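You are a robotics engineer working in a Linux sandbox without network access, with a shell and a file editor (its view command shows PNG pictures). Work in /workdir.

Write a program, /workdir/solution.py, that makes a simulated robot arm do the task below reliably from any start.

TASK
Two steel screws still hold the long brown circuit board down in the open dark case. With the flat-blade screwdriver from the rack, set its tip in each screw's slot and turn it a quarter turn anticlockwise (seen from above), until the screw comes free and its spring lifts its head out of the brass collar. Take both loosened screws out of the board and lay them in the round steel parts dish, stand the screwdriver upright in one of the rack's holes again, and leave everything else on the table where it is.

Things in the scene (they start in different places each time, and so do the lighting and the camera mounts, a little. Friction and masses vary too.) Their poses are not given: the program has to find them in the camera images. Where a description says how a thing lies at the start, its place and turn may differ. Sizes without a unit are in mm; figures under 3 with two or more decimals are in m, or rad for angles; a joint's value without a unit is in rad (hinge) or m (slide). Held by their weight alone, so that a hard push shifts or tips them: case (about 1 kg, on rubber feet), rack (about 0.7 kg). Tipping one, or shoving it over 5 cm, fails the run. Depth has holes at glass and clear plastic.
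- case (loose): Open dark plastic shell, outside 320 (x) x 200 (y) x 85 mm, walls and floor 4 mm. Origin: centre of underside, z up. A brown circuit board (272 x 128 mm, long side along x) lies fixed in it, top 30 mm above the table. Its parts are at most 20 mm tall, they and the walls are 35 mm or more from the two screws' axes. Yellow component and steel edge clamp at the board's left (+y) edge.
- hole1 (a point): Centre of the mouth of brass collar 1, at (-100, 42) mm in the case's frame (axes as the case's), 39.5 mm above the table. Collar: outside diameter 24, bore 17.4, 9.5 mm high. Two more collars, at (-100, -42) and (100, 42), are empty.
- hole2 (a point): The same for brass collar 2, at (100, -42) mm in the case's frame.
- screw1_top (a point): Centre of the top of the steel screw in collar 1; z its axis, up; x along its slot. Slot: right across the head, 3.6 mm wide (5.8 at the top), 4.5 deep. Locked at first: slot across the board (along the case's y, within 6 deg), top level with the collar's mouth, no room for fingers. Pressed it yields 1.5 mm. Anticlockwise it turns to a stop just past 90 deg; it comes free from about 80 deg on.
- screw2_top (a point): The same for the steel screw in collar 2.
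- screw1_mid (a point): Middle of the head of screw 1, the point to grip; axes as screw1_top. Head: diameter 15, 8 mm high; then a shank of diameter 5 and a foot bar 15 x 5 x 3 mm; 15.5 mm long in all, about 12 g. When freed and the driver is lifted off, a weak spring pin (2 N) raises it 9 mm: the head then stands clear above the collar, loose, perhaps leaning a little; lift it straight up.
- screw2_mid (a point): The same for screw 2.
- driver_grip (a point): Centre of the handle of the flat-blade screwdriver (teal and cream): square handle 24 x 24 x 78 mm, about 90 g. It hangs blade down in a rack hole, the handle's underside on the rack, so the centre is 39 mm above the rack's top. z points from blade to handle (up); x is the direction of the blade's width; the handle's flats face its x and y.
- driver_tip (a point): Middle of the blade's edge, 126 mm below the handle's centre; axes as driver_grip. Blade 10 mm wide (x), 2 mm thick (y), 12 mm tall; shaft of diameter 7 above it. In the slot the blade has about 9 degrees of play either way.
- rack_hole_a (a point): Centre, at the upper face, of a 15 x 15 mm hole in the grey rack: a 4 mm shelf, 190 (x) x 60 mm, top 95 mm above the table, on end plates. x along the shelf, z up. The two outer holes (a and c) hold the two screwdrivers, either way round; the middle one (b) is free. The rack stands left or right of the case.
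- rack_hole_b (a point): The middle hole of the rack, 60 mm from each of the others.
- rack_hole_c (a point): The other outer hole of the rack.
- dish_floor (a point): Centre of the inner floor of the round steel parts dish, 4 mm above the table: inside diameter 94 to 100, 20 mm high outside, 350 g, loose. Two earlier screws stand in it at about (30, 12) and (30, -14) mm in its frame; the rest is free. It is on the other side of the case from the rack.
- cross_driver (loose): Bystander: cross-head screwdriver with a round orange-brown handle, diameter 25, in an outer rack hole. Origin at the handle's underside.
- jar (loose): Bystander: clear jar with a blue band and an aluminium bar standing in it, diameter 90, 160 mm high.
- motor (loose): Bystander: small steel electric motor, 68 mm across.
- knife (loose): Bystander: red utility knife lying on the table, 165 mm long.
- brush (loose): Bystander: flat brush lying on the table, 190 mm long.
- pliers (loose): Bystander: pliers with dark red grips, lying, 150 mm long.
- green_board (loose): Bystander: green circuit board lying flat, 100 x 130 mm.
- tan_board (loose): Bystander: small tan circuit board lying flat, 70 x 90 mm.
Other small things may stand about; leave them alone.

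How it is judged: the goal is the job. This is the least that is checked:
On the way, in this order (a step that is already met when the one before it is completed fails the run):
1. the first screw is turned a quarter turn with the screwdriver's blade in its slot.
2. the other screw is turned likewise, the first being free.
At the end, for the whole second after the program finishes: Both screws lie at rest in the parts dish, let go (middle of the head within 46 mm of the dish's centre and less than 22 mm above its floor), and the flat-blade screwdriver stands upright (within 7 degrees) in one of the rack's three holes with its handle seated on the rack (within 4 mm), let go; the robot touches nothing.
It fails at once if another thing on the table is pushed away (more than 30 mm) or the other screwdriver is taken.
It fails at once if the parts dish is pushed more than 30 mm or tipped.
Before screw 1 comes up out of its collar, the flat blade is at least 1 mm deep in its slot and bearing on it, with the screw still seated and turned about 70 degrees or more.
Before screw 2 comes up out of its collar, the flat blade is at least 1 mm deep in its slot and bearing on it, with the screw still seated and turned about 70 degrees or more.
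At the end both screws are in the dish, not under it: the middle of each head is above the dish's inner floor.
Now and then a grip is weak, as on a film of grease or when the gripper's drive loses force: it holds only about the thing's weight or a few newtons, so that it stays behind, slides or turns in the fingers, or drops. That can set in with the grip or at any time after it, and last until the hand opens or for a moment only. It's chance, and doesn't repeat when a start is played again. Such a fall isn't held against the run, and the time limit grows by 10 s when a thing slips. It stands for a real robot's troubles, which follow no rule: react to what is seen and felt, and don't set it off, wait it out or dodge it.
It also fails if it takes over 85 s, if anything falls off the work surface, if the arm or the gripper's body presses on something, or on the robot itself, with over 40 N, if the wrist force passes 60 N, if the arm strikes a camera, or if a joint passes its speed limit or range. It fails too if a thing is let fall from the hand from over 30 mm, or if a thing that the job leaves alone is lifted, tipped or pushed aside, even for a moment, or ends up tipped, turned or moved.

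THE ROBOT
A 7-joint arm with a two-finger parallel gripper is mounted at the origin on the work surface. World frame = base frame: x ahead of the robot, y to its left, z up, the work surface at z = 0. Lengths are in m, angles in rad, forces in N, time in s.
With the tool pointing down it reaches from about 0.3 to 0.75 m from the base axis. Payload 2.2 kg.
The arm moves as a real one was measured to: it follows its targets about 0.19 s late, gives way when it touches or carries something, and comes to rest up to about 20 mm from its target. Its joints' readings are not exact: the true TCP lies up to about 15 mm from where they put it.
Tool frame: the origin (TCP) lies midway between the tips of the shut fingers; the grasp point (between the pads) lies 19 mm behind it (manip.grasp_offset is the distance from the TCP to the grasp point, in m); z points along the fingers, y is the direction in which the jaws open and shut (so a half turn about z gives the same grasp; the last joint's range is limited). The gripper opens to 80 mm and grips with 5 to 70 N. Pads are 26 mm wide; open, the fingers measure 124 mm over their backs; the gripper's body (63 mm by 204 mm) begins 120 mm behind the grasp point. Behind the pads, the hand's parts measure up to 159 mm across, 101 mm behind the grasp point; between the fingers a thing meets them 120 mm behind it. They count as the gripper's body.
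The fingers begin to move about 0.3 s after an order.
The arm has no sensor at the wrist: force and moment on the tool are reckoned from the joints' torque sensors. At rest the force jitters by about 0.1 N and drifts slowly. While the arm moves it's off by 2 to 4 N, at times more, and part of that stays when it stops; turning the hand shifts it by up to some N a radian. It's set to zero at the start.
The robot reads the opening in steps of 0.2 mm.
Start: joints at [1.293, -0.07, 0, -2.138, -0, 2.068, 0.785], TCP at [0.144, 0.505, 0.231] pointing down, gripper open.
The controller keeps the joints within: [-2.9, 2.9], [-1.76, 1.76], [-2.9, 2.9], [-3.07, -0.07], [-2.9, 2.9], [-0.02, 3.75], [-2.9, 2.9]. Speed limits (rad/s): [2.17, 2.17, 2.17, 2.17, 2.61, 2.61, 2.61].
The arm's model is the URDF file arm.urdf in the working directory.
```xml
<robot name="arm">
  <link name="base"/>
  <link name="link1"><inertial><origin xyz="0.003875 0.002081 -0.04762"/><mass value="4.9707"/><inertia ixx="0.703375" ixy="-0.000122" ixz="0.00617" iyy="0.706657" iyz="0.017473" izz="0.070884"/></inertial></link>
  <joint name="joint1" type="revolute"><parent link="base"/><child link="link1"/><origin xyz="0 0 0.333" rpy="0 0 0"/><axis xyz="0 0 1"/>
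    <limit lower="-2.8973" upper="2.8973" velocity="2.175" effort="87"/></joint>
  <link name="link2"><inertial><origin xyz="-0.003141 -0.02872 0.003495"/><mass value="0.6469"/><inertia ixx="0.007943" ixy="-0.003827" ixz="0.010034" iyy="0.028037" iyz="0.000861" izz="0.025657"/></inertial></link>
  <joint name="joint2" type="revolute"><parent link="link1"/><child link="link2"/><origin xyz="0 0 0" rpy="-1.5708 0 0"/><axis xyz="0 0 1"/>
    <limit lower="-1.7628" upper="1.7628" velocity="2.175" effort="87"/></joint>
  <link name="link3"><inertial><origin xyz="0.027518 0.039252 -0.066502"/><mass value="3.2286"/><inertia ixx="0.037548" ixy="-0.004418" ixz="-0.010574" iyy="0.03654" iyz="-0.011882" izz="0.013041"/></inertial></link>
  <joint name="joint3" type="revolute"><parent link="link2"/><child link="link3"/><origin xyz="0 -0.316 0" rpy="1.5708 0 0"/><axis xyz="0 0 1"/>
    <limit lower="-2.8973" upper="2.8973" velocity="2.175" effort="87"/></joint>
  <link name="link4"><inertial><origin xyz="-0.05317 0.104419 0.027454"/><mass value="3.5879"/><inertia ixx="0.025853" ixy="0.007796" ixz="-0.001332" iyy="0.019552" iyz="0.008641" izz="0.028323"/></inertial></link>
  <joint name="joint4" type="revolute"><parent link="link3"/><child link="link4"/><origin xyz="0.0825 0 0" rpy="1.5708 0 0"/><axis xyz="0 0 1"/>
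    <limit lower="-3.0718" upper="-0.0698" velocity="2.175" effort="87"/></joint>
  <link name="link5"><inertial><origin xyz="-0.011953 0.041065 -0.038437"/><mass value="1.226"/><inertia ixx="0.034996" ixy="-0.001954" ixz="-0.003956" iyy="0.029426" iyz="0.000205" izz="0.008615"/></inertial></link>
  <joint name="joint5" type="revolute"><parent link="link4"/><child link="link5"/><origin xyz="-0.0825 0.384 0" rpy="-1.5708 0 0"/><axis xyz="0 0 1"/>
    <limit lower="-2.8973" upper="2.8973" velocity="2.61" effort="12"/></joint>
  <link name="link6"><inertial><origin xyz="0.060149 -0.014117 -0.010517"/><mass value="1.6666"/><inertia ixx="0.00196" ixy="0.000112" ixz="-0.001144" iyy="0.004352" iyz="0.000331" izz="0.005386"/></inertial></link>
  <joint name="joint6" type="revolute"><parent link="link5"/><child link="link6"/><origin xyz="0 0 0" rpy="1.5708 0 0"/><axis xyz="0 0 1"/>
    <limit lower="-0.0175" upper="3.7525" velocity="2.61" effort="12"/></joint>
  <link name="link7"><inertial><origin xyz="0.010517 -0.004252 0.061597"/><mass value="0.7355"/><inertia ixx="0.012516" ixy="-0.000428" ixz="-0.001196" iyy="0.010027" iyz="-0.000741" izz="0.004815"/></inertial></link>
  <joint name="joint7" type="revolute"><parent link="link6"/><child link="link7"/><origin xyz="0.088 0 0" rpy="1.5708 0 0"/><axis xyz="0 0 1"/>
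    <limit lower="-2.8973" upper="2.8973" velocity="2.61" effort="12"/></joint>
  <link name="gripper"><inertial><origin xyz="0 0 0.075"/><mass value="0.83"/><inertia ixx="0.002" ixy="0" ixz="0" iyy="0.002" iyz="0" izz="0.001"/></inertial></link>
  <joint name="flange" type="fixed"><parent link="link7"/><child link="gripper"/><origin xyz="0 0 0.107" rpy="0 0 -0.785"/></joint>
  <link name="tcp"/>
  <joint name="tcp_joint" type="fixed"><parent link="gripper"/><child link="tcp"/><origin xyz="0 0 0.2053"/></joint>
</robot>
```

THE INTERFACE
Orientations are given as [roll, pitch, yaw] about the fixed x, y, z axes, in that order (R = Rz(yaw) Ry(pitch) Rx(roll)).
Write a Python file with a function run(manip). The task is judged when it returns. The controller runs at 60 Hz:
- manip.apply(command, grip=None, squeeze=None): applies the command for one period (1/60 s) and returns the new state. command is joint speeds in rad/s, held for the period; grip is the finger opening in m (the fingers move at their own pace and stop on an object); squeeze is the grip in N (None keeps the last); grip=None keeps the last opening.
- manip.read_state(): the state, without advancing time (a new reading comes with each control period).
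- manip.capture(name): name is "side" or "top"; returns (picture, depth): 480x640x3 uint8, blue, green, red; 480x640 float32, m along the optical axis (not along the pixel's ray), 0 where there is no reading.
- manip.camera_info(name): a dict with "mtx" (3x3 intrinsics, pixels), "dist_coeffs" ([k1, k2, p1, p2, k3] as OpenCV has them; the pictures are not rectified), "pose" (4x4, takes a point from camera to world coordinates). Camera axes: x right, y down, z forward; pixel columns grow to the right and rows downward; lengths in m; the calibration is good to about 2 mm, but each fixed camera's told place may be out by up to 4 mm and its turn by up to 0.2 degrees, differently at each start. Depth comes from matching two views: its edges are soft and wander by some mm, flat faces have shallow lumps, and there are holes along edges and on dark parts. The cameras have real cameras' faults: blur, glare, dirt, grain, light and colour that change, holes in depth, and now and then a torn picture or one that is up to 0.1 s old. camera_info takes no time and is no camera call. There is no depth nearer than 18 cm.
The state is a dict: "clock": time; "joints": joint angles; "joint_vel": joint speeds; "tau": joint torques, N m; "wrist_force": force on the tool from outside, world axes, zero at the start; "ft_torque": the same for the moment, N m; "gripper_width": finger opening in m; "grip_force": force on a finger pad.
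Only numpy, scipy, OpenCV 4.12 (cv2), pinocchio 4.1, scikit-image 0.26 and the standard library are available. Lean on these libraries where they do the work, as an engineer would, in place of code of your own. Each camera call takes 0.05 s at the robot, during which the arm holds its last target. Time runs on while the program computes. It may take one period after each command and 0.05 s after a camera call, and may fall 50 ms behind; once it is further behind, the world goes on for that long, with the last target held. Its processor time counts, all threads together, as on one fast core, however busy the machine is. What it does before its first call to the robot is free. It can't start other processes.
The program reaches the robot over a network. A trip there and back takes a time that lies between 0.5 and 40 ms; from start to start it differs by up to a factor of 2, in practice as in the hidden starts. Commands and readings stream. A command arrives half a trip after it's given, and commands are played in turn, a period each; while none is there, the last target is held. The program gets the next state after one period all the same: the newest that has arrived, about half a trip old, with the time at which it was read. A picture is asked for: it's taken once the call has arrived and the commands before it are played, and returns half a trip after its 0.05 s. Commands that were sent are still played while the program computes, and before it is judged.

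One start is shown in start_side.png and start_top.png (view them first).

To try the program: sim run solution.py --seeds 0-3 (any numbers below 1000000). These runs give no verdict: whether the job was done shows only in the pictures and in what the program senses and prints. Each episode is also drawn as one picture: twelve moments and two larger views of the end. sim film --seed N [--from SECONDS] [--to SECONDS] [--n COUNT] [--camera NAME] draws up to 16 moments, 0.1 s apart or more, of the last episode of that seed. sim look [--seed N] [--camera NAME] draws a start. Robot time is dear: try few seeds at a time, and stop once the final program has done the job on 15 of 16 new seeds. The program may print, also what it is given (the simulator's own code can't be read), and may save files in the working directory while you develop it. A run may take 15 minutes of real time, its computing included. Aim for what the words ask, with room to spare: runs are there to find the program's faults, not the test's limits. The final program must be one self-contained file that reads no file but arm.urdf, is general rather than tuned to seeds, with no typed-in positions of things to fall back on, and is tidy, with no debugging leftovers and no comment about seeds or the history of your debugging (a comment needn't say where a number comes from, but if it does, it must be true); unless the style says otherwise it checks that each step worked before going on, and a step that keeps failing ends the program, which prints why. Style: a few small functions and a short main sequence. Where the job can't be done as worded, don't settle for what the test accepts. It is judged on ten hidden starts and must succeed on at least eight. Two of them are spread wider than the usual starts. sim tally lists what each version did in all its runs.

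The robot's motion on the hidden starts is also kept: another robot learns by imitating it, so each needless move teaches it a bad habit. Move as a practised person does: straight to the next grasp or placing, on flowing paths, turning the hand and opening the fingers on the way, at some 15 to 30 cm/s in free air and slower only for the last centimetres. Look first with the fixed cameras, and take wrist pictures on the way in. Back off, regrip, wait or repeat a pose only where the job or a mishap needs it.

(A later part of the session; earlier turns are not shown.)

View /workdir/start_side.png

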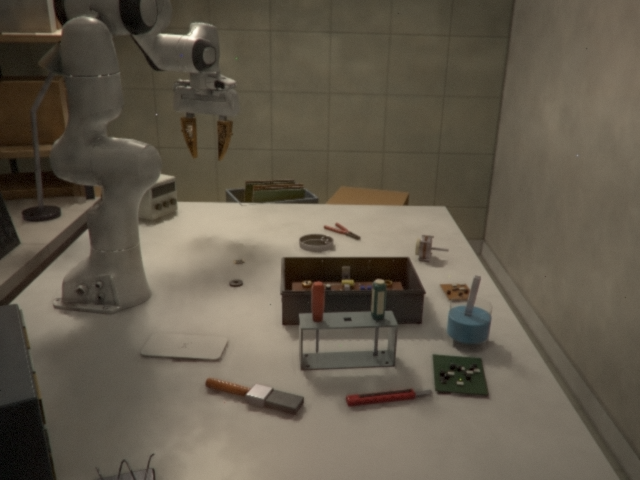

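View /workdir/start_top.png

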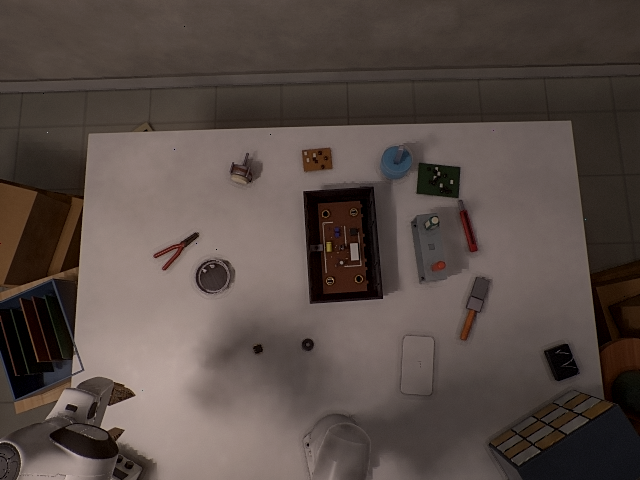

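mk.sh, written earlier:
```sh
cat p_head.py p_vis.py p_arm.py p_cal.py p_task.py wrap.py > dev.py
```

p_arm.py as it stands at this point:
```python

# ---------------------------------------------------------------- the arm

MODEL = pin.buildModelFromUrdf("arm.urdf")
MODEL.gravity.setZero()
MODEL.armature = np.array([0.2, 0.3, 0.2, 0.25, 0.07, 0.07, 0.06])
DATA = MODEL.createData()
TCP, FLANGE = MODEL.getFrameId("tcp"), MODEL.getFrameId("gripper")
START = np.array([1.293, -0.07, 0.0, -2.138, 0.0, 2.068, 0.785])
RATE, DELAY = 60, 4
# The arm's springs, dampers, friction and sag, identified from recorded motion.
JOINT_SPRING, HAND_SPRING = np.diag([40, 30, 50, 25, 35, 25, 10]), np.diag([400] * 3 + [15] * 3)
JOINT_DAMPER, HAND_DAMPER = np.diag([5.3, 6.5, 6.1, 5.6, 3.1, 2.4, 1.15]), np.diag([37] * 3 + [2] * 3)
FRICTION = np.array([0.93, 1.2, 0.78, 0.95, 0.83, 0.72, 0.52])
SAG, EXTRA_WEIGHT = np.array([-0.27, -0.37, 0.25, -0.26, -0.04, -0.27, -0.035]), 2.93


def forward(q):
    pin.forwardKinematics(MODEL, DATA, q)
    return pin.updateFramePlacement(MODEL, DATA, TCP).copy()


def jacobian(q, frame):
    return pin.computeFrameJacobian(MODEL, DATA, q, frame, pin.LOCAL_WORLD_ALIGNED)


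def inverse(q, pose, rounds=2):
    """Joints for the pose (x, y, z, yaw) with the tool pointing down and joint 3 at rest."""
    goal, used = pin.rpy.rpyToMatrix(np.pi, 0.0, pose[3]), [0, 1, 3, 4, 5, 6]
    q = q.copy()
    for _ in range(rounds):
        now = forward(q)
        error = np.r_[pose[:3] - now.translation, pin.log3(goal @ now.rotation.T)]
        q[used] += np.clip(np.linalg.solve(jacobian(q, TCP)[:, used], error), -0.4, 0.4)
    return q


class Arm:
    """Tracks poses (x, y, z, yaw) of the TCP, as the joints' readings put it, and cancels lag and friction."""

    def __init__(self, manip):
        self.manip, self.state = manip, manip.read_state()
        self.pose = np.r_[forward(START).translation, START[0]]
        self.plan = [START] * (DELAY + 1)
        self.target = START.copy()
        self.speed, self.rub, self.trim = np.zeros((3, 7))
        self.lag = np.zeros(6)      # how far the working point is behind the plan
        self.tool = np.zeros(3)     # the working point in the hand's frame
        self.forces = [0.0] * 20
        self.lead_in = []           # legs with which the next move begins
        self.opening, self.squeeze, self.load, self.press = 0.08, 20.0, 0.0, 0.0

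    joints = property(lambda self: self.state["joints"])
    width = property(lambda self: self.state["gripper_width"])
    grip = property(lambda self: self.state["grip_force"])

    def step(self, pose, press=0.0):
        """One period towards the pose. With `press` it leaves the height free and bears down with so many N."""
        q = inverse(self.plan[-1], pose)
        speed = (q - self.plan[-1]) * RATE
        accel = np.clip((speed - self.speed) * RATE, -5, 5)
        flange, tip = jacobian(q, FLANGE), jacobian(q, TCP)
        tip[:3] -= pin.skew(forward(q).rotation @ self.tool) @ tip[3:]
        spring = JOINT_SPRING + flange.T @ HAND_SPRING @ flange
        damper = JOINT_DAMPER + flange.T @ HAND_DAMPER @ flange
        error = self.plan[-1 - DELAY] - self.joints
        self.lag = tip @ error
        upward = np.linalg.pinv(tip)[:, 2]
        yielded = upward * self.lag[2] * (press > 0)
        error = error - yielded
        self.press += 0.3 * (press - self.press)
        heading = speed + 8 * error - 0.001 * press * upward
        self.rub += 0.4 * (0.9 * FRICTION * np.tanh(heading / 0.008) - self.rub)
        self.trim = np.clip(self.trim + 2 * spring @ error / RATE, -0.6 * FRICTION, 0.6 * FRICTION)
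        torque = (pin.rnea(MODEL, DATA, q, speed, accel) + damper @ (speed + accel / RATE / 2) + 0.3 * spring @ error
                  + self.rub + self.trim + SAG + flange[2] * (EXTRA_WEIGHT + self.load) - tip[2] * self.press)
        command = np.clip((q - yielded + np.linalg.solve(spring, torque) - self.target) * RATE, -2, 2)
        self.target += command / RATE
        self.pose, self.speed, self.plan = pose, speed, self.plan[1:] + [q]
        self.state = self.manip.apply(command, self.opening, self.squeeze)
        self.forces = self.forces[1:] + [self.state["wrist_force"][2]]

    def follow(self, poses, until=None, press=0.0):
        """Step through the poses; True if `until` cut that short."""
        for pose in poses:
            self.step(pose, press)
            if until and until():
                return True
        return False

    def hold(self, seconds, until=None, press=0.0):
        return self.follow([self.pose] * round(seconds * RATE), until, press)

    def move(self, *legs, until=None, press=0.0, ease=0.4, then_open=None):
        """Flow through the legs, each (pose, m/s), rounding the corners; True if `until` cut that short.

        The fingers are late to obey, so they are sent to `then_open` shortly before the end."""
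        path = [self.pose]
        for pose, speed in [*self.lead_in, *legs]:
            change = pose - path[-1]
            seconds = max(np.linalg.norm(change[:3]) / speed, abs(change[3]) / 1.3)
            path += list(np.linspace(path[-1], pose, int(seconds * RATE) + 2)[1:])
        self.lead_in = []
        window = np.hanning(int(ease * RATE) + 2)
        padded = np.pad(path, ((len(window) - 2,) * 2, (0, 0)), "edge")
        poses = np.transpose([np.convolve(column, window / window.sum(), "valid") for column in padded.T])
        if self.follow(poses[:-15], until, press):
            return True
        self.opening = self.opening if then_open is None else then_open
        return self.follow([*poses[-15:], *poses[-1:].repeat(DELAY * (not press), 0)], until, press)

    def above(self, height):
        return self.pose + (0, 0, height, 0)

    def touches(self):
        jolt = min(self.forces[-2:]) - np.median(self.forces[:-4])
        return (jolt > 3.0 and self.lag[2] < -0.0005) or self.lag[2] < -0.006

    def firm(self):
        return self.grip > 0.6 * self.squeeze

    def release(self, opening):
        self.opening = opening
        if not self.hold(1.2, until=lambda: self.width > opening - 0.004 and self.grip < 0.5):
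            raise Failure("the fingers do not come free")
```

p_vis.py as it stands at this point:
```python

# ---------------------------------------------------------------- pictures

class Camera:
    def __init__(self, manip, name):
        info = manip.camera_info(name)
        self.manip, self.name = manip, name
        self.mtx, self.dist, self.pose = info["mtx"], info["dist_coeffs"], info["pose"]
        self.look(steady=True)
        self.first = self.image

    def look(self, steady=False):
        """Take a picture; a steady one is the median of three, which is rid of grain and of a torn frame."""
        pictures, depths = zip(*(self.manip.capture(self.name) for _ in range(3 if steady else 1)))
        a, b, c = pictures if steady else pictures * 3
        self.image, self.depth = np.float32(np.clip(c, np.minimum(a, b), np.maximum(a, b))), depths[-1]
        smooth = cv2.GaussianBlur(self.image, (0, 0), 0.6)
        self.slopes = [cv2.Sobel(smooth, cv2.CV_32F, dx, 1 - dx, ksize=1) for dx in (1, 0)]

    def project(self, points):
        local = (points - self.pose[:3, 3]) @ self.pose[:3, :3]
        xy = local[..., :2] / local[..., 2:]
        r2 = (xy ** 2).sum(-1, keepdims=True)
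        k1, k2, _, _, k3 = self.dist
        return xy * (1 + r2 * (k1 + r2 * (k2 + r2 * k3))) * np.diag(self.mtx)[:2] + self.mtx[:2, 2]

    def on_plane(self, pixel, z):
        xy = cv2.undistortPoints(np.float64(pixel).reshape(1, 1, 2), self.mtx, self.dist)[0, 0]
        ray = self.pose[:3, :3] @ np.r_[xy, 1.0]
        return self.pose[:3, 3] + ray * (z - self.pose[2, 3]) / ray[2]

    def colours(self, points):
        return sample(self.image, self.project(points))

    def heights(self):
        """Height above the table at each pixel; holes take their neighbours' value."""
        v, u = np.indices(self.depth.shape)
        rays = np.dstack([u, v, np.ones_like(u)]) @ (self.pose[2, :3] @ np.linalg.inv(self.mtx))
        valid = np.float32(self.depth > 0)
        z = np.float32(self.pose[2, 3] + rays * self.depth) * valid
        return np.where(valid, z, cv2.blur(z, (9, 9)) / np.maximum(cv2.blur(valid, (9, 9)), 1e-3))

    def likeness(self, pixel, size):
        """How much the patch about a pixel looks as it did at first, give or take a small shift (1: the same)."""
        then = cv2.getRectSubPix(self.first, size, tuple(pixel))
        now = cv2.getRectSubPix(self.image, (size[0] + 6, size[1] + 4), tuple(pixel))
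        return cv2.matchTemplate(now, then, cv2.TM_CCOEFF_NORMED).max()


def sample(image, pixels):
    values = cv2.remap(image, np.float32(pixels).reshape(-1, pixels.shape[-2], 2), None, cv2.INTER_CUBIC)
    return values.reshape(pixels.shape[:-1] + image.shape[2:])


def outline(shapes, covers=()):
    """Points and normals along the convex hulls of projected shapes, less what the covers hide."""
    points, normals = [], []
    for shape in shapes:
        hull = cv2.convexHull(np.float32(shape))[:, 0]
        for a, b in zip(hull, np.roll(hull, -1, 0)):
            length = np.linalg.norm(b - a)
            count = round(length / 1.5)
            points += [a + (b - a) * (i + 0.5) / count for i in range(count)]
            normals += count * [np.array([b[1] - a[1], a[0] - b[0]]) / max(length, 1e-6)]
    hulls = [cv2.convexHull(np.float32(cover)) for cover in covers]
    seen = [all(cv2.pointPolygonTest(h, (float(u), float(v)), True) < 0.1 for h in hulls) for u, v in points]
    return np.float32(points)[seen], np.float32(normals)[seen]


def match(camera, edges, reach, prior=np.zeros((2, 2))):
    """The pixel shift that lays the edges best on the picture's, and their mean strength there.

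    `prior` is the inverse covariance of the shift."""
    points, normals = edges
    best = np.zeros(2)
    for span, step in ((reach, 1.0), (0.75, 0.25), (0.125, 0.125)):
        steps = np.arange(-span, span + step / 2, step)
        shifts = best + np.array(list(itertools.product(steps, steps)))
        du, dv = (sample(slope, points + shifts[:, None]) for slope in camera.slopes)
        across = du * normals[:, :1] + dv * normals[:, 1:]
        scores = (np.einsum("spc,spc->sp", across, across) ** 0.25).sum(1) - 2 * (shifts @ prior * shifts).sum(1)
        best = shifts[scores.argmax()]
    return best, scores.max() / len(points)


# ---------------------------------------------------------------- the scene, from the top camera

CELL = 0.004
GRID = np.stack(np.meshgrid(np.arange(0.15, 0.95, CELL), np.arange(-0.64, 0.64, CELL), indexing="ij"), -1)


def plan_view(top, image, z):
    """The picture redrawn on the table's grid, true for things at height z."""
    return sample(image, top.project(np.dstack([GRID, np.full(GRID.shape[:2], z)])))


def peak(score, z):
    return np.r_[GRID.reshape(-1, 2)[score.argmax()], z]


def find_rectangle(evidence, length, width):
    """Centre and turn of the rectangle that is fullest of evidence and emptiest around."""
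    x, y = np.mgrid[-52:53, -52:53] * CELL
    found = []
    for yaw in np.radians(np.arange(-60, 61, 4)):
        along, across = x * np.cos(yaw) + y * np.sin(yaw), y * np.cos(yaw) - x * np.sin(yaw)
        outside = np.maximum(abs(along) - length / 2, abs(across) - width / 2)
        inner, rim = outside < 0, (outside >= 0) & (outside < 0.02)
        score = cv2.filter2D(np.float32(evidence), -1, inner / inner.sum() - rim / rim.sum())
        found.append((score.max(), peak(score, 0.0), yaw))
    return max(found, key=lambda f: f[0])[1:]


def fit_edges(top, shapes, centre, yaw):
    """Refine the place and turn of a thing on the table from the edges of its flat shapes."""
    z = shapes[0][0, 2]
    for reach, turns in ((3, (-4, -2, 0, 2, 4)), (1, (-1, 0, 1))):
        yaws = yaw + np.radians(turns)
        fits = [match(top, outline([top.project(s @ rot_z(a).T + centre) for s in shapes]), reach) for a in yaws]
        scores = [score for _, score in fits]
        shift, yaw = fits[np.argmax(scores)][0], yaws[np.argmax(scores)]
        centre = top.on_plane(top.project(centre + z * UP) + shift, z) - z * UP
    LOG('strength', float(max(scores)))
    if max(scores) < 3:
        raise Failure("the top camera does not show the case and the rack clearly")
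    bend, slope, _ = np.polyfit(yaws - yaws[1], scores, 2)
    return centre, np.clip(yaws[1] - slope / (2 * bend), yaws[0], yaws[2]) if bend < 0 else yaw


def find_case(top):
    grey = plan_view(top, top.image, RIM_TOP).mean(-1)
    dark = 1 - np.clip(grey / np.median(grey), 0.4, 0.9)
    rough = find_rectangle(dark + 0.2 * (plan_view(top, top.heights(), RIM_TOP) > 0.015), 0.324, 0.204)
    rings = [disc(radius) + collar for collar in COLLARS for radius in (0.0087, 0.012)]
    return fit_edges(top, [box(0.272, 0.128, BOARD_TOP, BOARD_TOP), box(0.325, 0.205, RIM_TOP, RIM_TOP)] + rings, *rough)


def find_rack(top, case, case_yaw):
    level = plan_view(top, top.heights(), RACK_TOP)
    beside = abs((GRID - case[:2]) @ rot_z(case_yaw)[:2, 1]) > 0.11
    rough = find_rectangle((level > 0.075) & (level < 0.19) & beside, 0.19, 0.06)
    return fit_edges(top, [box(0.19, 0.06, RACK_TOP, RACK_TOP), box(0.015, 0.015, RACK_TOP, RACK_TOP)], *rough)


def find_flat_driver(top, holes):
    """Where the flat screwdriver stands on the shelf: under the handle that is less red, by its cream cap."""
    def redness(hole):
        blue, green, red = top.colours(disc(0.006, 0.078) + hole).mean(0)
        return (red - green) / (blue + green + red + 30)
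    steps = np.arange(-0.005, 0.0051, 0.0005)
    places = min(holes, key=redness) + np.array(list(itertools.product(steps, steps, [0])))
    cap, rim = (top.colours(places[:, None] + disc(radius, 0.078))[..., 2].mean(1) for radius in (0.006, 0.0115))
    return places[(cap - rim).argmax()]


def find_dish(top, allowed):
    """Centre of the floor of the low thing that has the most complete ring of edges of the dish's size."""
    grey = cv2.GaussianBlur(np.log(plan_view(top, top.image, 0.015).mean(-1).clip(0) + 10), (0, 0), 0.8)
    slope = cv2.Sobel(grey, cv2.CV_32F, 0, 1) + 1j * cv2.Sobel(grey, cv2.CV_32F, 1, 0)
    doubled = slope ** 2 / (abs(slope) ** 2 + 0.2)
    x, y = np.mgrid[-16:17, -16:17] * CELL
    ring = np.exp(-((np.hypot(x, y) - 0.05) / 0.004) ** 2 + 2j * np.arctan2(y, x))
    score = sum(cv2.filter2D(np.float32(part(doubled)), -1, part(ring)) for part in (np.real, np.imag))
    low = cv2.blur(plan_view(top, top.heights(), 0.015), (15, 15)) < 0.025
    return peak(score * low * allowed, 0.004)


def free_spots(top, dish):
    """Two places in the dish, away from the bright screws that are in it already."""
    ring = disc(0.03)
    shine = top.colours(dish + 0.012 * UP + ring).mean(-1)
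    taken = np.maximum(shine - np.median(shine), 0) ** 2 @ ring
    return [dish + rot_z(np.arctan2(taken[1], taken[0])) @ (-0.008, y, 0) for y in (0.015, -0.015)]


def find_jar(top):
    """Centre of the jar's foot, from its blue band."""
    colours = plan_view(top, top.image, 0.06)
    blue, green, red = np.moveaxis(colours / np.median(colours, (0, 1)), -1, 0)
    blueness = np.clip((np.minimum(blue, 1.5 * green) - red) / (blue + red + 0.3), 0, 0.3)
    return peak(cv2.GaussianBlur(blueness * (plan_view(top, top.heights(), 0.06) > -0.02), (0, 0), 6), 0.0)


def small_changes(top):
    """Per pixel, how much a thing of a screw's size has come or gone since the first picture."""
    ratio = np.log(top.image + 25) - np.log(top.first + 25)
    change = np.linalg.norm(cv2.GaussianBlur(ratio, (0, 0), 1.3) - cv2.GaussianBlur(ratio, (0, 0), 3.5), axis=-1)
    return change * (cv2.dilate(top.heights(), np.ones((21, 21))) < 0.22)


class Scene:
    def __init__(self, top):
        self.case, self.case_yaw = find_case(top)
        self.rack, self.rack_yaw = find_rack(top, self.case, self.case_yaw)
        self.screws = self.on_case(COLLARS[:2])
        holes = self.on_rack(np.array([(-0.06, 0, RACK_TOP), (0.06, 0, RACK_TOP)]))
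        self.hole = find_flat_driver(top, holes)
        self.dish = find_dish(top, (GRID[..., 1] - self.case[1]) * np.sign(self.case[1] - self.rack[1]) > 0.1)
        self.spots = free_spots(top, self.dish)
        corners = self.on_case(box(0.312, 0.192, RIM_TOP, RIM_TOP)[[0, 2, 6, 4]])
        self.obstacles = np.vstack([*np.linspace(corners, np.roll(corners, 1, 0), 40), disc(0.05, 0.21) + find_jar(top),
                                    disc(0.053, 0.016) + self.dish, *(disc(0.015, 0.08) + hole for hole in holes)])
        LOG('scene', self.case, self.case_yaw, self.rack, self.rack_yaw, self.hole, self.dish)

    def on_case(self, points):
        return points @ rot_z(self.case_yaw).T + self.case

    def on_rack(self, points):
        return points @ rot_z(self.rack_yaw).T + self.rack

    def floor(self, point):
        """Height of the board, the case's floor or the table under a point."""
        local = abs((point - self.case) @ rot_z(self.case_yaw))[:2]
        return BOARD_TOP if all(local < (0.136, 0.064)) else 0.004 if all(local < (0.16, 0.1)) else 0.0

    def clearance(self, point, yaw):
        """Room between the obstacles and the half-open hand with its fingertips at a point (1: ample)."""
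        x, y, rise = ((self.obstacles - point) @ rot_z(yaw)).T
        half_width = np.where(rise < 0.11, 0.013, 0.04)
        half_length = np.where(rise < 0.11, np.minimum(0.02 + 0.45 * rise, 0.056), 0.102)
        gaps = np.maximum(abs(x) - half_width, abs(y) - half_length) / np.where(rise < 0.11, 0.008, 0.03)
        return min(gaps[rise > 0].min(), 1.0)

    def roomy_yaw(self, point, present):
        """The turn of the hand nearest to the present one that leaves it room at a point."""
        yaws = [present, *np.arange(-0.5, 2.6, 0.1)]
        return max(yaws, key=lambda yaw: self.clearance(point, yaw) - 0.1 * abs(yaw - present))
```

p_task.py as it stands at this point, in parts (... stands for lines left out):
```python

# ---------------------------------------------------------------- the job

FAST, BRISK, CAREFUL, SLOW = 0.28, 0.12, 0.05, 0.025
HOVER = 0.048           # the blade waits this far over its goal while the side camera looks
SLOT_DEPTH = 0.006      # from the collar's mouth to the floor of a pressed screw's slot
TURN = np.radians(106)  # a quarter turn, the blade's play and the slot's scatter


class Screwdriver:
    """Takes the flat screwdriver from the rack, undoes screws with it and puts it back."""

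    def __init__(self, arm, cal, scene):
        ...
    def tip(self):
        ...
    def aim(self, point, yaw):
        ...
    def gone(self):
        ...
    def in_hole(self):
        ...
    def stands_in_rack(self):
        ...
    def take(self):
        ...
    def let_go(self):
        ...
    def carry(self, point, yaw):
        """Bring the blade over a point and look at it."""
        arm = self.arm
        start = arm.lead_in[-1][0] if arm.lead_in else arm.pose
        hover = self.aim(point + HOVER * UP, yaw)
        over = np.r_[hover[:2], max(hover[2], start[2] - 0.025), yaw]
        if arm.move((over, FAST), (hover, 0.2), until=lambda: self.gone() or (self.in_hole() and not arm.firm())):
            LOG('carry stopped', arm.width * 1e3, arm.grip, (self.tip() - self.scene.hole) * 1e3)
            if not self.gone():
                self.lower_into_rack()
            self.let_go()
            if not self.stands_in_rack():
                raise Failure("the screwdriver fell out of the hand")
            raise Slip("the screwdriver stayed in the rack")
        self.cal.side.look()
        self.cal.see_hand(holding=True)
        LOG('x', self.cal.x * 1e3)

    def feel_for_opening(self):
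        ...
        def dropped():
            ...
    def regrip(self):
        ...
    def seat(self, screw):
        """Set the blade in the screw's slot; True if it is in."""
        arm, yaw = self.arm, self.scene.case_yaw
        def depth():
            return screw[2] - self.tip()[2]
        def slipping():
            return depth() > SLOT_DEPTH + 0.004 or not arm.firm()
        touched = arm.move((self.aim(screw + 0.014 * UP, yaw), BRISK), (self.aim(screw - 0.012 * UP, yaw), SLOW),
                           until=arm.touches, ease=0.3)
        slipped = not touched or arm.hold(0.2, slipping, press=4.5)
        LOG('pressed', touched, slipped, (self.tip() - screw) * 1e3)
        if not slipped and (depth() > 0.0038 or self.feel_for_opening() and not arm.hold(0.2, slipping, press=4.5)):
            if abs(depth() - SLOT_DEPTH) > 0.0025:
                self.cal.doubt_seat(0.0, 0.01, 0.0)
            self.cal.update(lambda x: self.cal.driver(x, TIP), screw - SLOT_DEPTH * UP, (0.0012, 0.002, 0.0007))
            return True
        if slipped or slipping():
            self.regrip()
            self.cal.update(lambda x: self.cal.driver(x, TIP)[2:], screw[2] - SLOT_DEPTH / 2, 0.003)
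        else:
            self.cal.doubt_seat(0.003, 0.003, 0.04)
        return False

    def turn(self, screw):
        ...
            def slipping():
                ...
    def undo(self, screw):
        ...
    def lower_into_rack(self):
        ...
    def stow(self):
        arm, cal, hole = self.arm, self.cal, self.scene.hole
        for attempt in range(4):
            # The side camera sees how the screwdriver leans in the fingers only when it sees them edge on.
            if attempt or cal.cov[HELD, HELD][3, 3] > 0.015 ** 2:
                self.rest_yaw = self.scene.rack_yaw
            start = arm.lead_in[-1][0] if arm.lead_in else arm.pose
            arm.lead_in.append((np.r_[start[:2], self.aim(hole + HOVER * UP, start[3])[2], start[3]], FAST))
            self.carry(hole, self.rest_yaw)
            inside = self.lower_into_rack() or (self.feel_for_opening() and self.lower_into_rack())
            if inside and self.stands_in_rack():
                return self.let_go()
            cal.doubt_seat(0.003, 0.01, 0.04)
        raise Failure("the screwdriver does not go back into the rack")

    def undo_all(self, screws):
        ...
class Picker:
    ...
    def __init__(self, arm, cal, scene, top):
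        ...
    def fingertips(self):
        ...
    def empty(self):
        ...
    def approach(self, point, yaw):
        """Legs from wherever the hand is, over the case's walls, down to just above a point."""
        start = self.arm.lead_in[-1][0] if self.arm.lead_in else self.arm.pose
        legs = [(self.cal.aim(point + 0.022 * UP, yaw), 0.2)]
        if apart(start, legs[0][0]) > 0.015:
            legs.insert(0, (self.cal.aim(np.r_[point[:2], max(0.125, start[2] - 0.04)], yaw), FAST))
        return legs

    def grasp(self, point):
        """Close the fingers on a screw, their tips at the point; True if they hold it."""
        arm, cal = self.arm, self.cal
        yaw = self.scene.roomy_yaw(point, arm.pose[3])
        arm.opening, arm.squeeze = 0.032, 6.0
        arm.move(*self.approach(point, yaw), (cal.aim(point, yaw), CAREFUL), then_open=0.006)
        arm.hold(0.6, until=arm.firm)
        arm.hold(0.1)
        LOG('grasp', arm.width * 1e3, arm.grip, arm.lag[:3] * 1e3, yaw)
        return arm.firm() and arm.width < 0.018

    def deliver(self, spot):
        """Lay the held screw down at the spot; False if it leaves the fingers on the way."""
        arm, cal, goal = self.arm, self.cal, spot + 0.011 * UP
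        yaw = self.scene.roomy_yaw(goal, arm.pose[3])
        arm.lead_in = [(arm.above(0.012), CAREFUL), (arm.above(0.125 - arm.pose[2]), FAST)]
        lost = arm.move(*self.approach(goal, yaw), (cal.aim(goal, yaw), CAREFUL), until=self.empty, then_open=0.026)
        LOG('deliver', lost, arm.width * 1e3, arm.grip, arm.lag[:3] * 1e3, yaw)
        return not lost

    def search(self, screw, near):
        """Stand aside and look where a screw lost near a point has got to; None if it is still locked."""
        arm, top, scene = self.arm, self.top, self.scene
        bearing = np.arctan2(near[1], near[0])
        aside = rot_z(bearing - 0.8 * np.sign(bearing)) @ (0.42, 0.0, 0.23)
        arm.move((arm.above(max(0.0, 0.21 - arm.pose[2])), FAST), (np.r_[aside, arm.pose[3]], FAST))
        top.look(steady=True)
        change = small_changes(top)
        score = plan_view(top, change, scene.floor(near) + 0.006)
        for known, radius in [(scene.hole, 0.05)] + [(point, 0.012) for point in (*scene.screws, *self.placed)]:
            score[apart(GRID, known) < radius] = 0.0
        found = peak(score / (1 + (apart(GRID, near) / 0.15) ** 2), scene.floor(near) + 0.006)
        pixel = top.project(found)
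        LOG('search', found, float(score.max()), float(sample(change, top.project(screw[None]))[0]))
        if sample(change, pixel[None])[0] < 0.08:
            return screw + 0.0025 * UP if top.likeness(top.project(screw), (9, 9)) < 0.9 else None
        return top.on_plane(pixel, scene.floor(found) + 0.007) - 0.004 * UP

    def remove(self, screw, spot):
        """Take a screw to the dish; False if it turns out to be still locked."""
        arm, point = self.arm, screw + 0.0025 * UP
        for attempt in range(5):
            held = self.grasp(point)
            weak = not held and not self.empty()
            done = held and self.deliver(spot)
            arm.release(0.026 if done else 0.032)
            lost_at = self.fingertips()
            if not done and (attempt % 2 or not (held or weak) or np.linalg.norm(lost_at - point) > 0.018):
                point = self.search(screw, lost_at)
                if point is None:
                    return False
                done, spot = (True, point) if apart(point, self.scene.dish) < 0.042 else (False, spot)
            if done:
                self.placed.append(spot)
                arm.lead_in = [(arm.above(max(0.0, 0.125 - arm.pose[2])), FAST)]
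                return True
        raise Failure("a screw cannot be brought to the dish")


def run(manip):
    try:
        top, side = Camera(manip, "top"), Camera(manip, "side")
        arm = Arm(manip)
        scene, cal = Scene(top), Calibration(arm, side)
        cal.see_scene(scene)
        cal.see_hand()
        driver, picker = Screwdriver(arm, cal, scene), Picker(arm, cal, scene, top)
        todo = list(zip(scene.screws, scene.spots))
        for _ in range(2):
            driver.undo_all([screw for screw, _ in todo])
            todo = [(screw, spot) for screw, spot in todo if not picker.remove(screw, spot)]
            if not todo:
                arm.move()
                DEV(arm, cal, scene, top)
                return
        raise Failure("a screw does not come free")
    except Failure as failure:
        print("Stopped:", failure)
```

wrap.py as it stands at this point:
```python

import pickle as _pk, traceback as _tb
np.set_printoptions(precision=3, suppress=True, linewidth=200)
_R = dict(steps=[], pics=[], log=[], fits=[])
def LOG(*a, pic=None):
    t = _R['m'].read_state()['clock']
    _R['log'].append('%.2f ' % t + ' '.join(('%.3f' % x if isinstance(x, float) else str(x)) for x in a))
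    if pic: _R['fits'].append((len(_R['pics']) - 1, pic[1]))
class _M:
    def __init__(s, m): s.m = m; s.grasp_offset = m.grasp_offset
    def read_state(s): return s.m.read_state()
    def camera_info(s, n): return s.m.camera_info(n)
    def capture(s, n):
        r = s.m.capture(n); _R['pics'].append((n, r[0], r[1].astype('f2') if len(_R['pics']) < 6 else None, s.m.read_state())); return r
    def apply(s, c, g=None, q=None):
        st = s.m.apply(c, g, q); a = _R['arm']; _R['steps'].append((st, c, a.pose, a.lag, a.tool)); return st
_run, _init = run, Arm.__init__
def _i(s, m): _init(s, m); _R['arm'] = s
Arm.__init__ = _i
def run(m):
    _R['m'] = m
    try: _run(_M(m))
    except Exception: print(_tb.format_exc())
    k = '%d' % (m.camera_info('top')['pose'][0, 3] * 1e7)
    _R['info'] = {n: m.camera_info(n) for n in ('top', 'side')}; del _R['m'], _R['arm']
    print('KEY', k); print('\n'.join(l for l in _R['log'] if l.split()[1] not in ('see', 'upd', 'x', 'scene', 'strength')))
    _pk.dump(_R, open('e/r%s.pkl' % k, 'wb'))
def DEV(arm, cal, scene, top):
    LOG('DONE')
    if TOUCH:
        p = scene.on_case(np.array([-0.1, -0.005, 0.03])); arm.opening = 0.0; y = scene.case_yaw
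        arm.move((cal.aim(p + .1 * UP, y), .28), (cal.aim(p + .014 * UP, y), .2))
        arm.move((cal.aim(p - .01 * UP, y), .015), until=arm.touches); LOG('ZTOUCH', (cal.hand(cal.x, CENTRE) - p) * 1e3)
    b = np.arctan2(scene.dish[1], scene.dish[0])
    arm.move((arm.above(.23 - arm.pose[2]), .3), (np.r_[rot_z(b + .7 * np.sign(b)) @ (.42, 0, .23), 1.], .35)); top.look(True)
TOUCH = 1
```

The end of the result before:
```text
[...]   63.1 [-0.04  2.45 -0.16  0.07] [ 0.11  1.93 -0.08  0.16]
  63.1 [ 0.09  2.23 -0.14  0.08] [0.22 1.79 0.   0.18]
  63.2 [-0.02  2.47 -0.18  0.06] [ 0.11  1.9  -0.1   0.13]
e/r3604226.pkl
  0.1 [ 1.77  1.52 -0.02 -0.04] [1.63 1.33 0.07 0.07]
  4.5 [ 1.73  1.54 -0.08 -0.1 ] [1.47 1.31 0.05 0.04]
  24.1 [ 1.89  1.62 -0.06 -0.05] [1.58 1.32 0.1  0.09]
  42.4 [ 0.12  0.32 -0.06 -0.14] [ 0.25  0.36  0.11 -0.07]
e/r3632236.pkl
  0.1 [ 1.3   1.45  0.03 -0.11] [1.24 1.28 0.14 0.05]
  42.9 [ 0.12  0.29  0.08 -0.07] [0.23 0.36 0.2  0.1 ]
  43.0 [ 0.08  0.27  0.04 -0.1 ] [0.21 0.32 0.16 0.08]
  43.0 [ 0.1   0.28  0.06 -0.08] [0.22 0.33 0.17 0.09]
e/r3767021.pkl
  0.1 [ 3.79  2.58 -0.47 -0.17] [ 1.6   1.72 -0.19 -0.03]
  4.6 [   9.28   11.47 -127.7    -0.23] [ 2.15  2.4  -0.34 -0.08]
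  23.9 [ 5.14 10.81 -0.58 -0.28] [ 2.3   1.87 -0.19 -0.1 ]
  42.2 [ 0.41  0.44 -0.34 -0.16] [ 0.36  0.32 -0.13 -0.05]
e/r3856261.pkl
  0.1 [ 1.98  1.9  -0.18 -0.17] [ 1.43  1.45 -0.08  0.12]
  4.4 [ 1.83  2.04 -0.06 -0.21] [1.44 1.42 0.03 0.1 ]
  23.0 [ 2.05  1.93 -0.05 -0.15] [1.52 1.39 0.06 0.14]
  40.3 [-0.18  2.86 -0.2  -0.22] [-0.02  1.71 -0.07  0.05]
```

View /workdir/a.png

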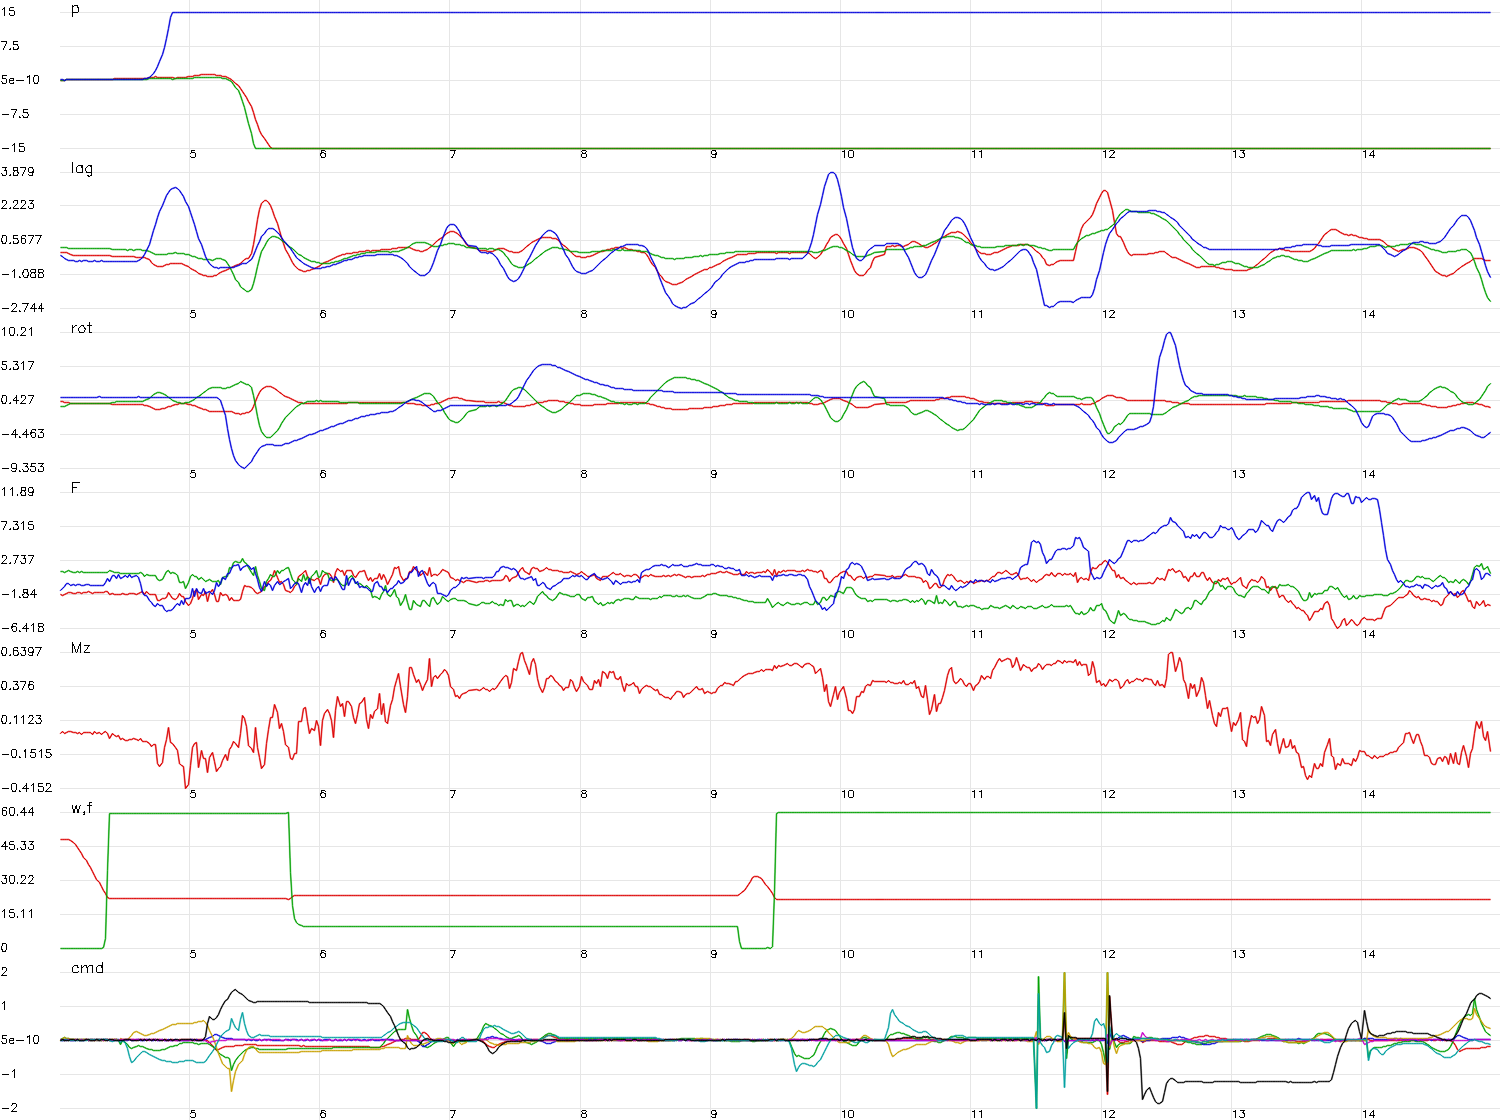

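```bash
cd /workdir; python - <<'E'
def rep(f,*pairs):
    s=open(f).read()
    for a,b in pairs:
        assert a in s,(f,a);s=s.replace(a,b)
    open(f,'w').write(s)
rep('p_arm.py',
("""        self.forces = [0.0] * 20
""","""        self.felt = np.zeros((20, 3))  # lately: planned height, lag in height, upward force
"""),
("""        self.forces = self.forces[1:] + [self.state["wrist_force"][2]]
""","""        self.felt = np.vstack([self.felt[1:], (pose[2], self.lag[2], self.state["wrist_force"][2])])
"""),
("""        jolt = min(self.forces[-2:]) - np.median(self.forces[:-4])
        return (jolt > 3.0 and self.lag[2] < -0.0005) or self.lag[2] < -0.006
""","""        \"\"\"Whether the way down is blocked: the hand stalls, and a force or a lag builds up.\"\"\"
        height, lag, force = self.felt.T
        due = height[-5 - DELAY] - height[-2 - DELAY]
        stalled = due > 0.0006 and lag[-4] - lag[-1] > 0.65 * due
        jolt = force[-2:].min() - np.median(force[:-6])
        return lag[-1] < (-0.008 if not stalled else -0.001 if jolt > 2.5 else -0.0035)
"""),
("""    q = q.copy()
    for _""","""    q, place = q.copy(), pose[:3].copy()
    reach = 0.088 + np.sqrt(0.705 ** 2 - (place[2] - 0.021) ** 2)  # short of a straight elbow
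    place[:2] *= min(1.0, reach / np.hypot(*place[:2]))
    for _"""),("np.r_[pose[:3] - now.translation","np.r_[place - now.translation"),
("""        path = [self.pose]
        for pose, speed in [*self.lead_in, *legs]:
            change = pose - path[-1]
            seconds = max(np.linalg.norm(change[:3]) / speed, abs(change[3]) / 1.3)
""","""        path, q = [self.pose], self.plan[-1]
        for pose, speed in [*self.lead_in, *legs]:
            before, q = q, inverse(q, pose, 8)
            seconds = max(np.linalg.norm((pose - path[-1])[:3]) / speed, (abs(q - before) / JOINT_PACE).max())
"""),
("RATE, DELAY = 60, 4\n","RATE, DELAY = 60, 4\nJOINT_PACE = np.array([1.0] * 6 + [1.4])\n"),
("    def above(self, height):","""    def outset(self):
        \"\"\"The pose at which the lead-in ends.\"\"\"
        return self.lead_in[-1][0] if self.lead_in else self.pose

    def above(self, height):"""))
s=open('p_vis.py').read();a=s.index('def small_changes');b=s.index('class Scene')
s=s[:a]+'''def collar_filled(top, collar):
    """A screw's head is brighter than the board about it, an empty bore darker."""
    bore, board = (top.colours(collar + ring)[:, 1] for ring in (disc(0.0052, 0.002), disc(0.018, -0.009)))
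    return bore.mean() > np.median(board)


def small_changes(top):
    """Per pixel, how much a spot of a screw's size has changed since the first picture; lines don't count."""
    ratio = cv2.GaussianBlur(np.log(top.image + 60) - np.log(top.first + 60), (0, 0), 1.8)
    uu, uv, vv = (cv2.Sobel(ratio, cv2.CV_32F, du, 2 - du) for du in (2, 1, 0))
    spots = np.maximum(abs(uu + vv) - np.hypot(uu - vv, 2 * uv), 0).mean(-1)
    return spots * (cv2.dilate(top.heights(), np.ones((21, 21))) < 0.22)


'''+s[b:]
open('p_vis.py','w').write(s)
rep('p_task.py',
("        start = arm.lead_in[-1][0] if arm.lead_in else arm.pose\n        hover","        hover"),("start[2] - 0.025), yaw]","arm.outset()[2] - 0.025), yaw]"),
("""            start = arm.lead_in[-1][0] if arm.lead_in else arm.pose
            arm.lead_in.append((np.r_[start[:2], self.aim(hole + HOVER * UP, start[3])[2], start[3]], FAST))
""","""            start = arm.outset()
            arm.lead_in.append((np.r_[start[:2], self.aim(hole + 0.025 * UP, start[3])[2], start[3]], 0.2))
"""),
("""(self.aim(screw - 0.012 * UP, yaw), SLOW),
                           until=arm.touches, ease=0.3)
        slipped = not touched or""","""(self.aim(screw - 0.02 * UP, yaw), SLOW),
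                           until=lambda: arm.touches() or (depth() > 0.008 and not arm.firm()), ease=0.3)
        slipped = not touched or slipping() or"""),
("        start = self.arm.lead_in[-1][0] if self.arm.lead_in else self.arm.pose\n","        start = self.arm.outset()\n"))
s=open('p_task.py').read();a=s.index('    def grasp(self');b=s.index('def run(')
s=s[:a]+'''    def grasp(self, point):
        """Close the fingers with their tips at the point; True if a thing of a screw's size is between them."""
        arm, cal = self.arm, self.cal
        yaw = self.scene.roomy_yaw(point, arm.pose[3])
        if self.scene.clearance(point, yaw) < 0.2:
            raise Failure("a screw lies where the fingers have no room")
        arm.opening, arm.squeeze = 0.032, 6.0
        blocked = arm.move(*self.approach(point, yaw), (cal.aim(point, yaw), CAREFUL), then_open=0.006,
                           until=lambda: self.fingertips()[2] < point[2] + 0.03 and arm.touches())
        if not blocked:
            arm.hold(0.6, until=arm.firm)
            arm.hold(0.2)
        LOG('grasp', blocked, arm.width * 1e3, arm.grip, arm.lag[:3] * 1e3, yaw)
        return not blocked and 0.007 < arm.width < 0.018

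    def deliver(self, spot):
        """Lay the held screw down at the spot; False if the grip fails at the outset or loses it on the way."""
        arm, cal, start, goal = self.arm, self.cal, self.arm.pose, spot + 0.011 * UP
        def amiss():
            rising = apart(arm.pose, start) < 0.002 and arm.pose[2] < start[2] + 0.015
            return self.empty() or (rising and (not arm.firm() or arm.lag[2] > 0.006))
        if amiss():
            return False
        yaw = self.scene.roomy_yaw(goal, start[3])
        arm.lead_in = [(arm.above(0.012), CAREFUL), (arm.above(CLEAR - start[2]), FAST)]
        stopped = arm.move(*self.approach(goal, yaw), (cal.aim(goal, yaw), CAREFUL), until=amiss, then_open=0.026)
        LOG('deliver', stopped, arm.width * 1e3, arm.grip, arm.lag[:3] * 1e3, yaw)
        if stopped and not self.empty():
            arm.move((start, CAREFUL))
        return not stopped or apart(self.fingertips(), goal) < 0.003 and self.fingertips()[2] < goal[2] + 0.01

    def look_from_aside(self, point):
        """Take the arm out of the top camera's view of the case and of a point, and look."""
        arm = self.arm
        bearing, ahead = np.arctan2(point[1], point[0]), np.arctan2(self.scene.case[1], self.scene.case[0])
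        aside = rot_z(ahead - 0.85 * np.sign(bearing - ahead)) @ (0.45, 0.0, 0.23)
        arm.move((arm.above(max(0.0, 0.21 - arm.pose[2])), FAST), (np.r_[aside, arm.pose[3]], FAST))
        self.top.look(steady=True)

    def find_fallen(self, near):
        """Where to put the fingertips for the screw that fell near a point."""
        top, scene = self.top, self.scene
        change = small_changes(top)
        v, u = np.nonzero((change == cv2.dilate(change, np.ones((7, 7)))) & (change > 0.02))
        found = []
        for pixel, strength in zip(np.c_[u, v], change[v, u]):
            floor = scene.floor(top.on_plane(pixel, BOARD_TOP))
            point = top.on_plane(pixel, floor + 0.008) - 0.005 * UP
            if apart(point, scene.hole) > 0.04 and apart(point, np.array([*scene.screws, *self.placed])).min() > 0.012:
                found.append((strength / (1 + (apart(point, near) / 0.12) ** 2), point))
        LOG('found', near, *[x for f in sorted(found, key=lambda f: -f[0])[:3] for x in f])
        strength, point = max(found, key=lambda f: f[0], default=(0.0, None))
        if strength < 0.015:
            raise Failure("a screw fell and cannot be found")
        return point

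    def remove(self, screw, spot):
        """Take a screw to the dish; False if it turns out to be still locked."""
        arm, head = self.arm, screw + 0.0025 * UP
        point = head
        for attempt in range(6):
            felt = self.grasp(point)
            done = felt and self.deliver(spot)
            arm.release(0.026 if done else 0.032)
            lost_at = self.fingertips()
            if not done and not (felt and attempt % 3 < 2 and np.linalg.norm(lost_at - point) < 0.02):
                self.look_from_aside(lost_at)
                if not collar_filled(self.top, screw):
                    point = self.find_fallen(lost_at)
                    done, spot = (True, point) if apart(point, self.scene.dish) < 0.042 else (False, spot)
                elif attempt == 0 and not felt:
                    return False
            if done:
                self.placed.append(spot)
                arm.lead_in = [(arm.above(max(0.0, CLEAR - arm.pose[2])), FAST)]
                return True
        raise Failure("a screw cannot be brought to the dish")


'''+s[b:]
s=s.replace("max(0.125, start[2]","max(CLEAR, start[2]").replace("SLOT_DEPTH = ","CLEAR = 0.125           # the fingertips cross the case's walls at this height\nSLOT_DEPTH = ",1)
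open('p_task.py','w').write(s)
rep('wrap.py',("        st = s.m.apply(c, g, q)","        g = INJECT(s.m.read_state(), g)\n        st = s.m.apply(c, g, q)"),("TOUCH = 1","TOUCH = 0\ndef INJECT(st, g): return g"))
E
cat > inj1.py <<'E'
_I = dict(n=0, until=-1, armed=None)
def INJECT(st, g):
    t = st['clock']; last = _R['log'][-1].split()
    if last[1] == 'grasp' and _I['n'] < 2 and _I['armed'] != last[0] and sum(' found ' in l for l in _R['log'][-3:]) == 0:
        k = int(_R['m'].camera_info('top')['pose'][0, 3] * 1e7) % 4
        if t > float(last[0]) + (0.15, 0.8, 1.1, 0.5)[(k + 2 * _I['n']) % 4]:
            _I.update(n=_I['n'] + 1, until=t + .15, armed=last[0])
    return .02 if t < _I['until'] else g
E
sh mk.sh; cat dev.py inj1.py > dev1.py; sim run dev1.py --seeds 6-9
```

```text
seed 6: ran (33.79 s, 0.48 s of it while the program computed)
  peaks (forces smoothed over 0.04 s; joint_speed as a share of its limit): {'wrist_N': 12.98, 'joint_speed': 0.56}
  printed:
    Stopped: the fingers do not come free
    KEY 3559183
    4.44 took 22.152 59.560
    8.56 pressed True False [ 1.083  0.26  -6.775]
    10.19 turned 106.305 [-0.357 -0.344 -6.63 ]
    14.03 pressed True False [ 0.504 -0.118 -5.576]
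    15.67 turned 106.275 [-2.214 -0.788 -5.873]
    20.37 lowered [  0.429  -0.078 -86.97 ]
    20.42 like 0.971
    23.85 grasp False 11.856 6.000 [ 0.353 -0.261  0.784] 1.693
    25.05 deliver True 6.552 0.000 [0.087 0.532 1.783] 1.693
    28.26 found [ 0.484 -0.005  0.123] 0.261 [0.493 0.038 0.033] 0.063 [ 0.529 -0.005  0.007] 0.056 [ 0.467 -0.009  0.007]
    31.24 grasp True 31.980 5.234 [ 0.6   -0.195 -1.986] 1.693
seed 7: ran (36.63 s, 0.42 s of it while the program computed)
  peaks (forces smoothed over 0.04 s; joint_speed as a share of its limit): {'wrist_N': 17.76, 'joint_speed': 0.56}
  printed:
    Stopped: the fingers do not come free
    KEY 3457879
    5.45 took 22.776 59.997
    10.25 pressed True False [ 1.119  0.805 -5.846]
    11.88 turned 106.310 [ 0.877  0.021 -5.982]
    15.67 pressed True False [ 0.599 -0.341 -5.114]
    17.30 turned 106.309 [ 0.464 -0.407 -5.731]
    22.20 lowered [  0.793  -0.488 -87.218]
    22.25 like 0.985
    26.33 grasp False 11.700 6.000 [-0.004  0.352  0.483] 1.595
    27.52 deliver True 6.552 0.000 [ 0.485 -0.415  2.431] 1.595
    31.02 found [0.46  0.285 0.124] 0.068 [0.45  0.174 0.033] 0.048 [0.467 0.188 0.007] 0.023 [0.371 0.219 0.003]
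    34.07 grasp True 31.980 4.355 [-0.418 -0.296 -2.409] 1.595
seed 8: ran (53.74 s, 0.53 s of it while the program computed)
  peaks (forces smoothed over 0.04 s; joint_speed as a share of its limit): {'wrist_N': 12.35, 'joint_speed': 0.56}
  printed:
    Stopped: the fingers do not come free
    KEY 3593997
    6.14 took 22.620 59.995
    10.71 pressed True False [ 1.648  0.254 -6.345]
    12.34 turned 106.284 [ 0.028 -0.434 -6.406]
    16.38 pressed True False [ 0.899 -0.428 -5.422]
    18.01 turned 106.274 [-0.636 -0.915 -5.876]
    23.12 lowered [  1.053  -0.885 -87.049]
    23.18 like 0.979
    27.36 grasp False 11.856 5.998 [-0.071  0.395  0.662] 1.541
    28.86 deliver True 6.552 0.000 [ 0.137  0.642 -1.885] 1.541
    32.61 found [0.565 0.217 0.124] 0.105 [0.45  0.251 0.003] 0.052 [0.567 0.294 0.003] 0.045 [0.642 0.333 0.003]
    37.04 grasp False 14.040 6.002 [0.169 0.335 0.599] 1.541
    39.69 deliver False 14.508 4.140 [0.081 0.099 0.279] 1.541
    43.24 grasp False 12.012 6.000 [ 0.151 -0.052  0.264] 1.541
    44.42 deliver True 6.552 0.000 [-0.823 -0.959  1.47 ] 1.541
    47.98 found [0.678 0.073 0.123] 0.145 [0.648 0.057 0.007] 0.099 [0.635 0.072 0.007] 0.085 [0.622 0.056 0.007]
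    51.17 grasp True 31.980 3.216 [-1.084  0.301 -3.85 ] 1.600
seed 9: ran (35.78 s, 0.49 s of it while the program computed)
  peaks (forces smoothed over 0.04 s; joint_speed as a share of its limit): {'wrist_N': 13.08, 'joint_speed': 0.55}
  printed:
    Stopped: the fingers do not come free
    KEY 3728567
    4.22 took 22.152 59.300
    8.68 pressed True False [ 0.832 -0.439 -6.649]
    10.31 turned 106.294 [-1.58  -0.495 -6.551]
    14.30 pressed True False [ 0.379 -0.156 -5.577]
    15.93 turned 106.225 [-2.681 -0.528 -5.953]
    21.37 lowered [  0.498   0.076 -87.049]
    21.42 like 0.982
    25.67 grasp False 11.856 6.000 [-0.017 -0.476  0.552] 1.683
    26.87 deliver True 6.552 0.000 [0.469 0.131 2.163] 1.683
    30.27 found [ 0.481 -0.213  0.124] 0.232 [ 0.507 -0.194  0.007] 0.162 [ 0.471 -0.202  0.007] 0.144 [ 0.519 -0.188  0.007]
    33.23 grasp True 31.980 5.418 [-0.703 -0.097 -2.952] 1.683
seed 6 drawn, picture: /workdir/pics/film_31_6.png
seed 7 drawn, picture: /workdir/pics/film_31_7.png
seed 8 drawn, picture: /workdir/pics/film_31_8.png
seed 9 drawn, picture: /workdir/pics/film_31_9.png
4 run
```

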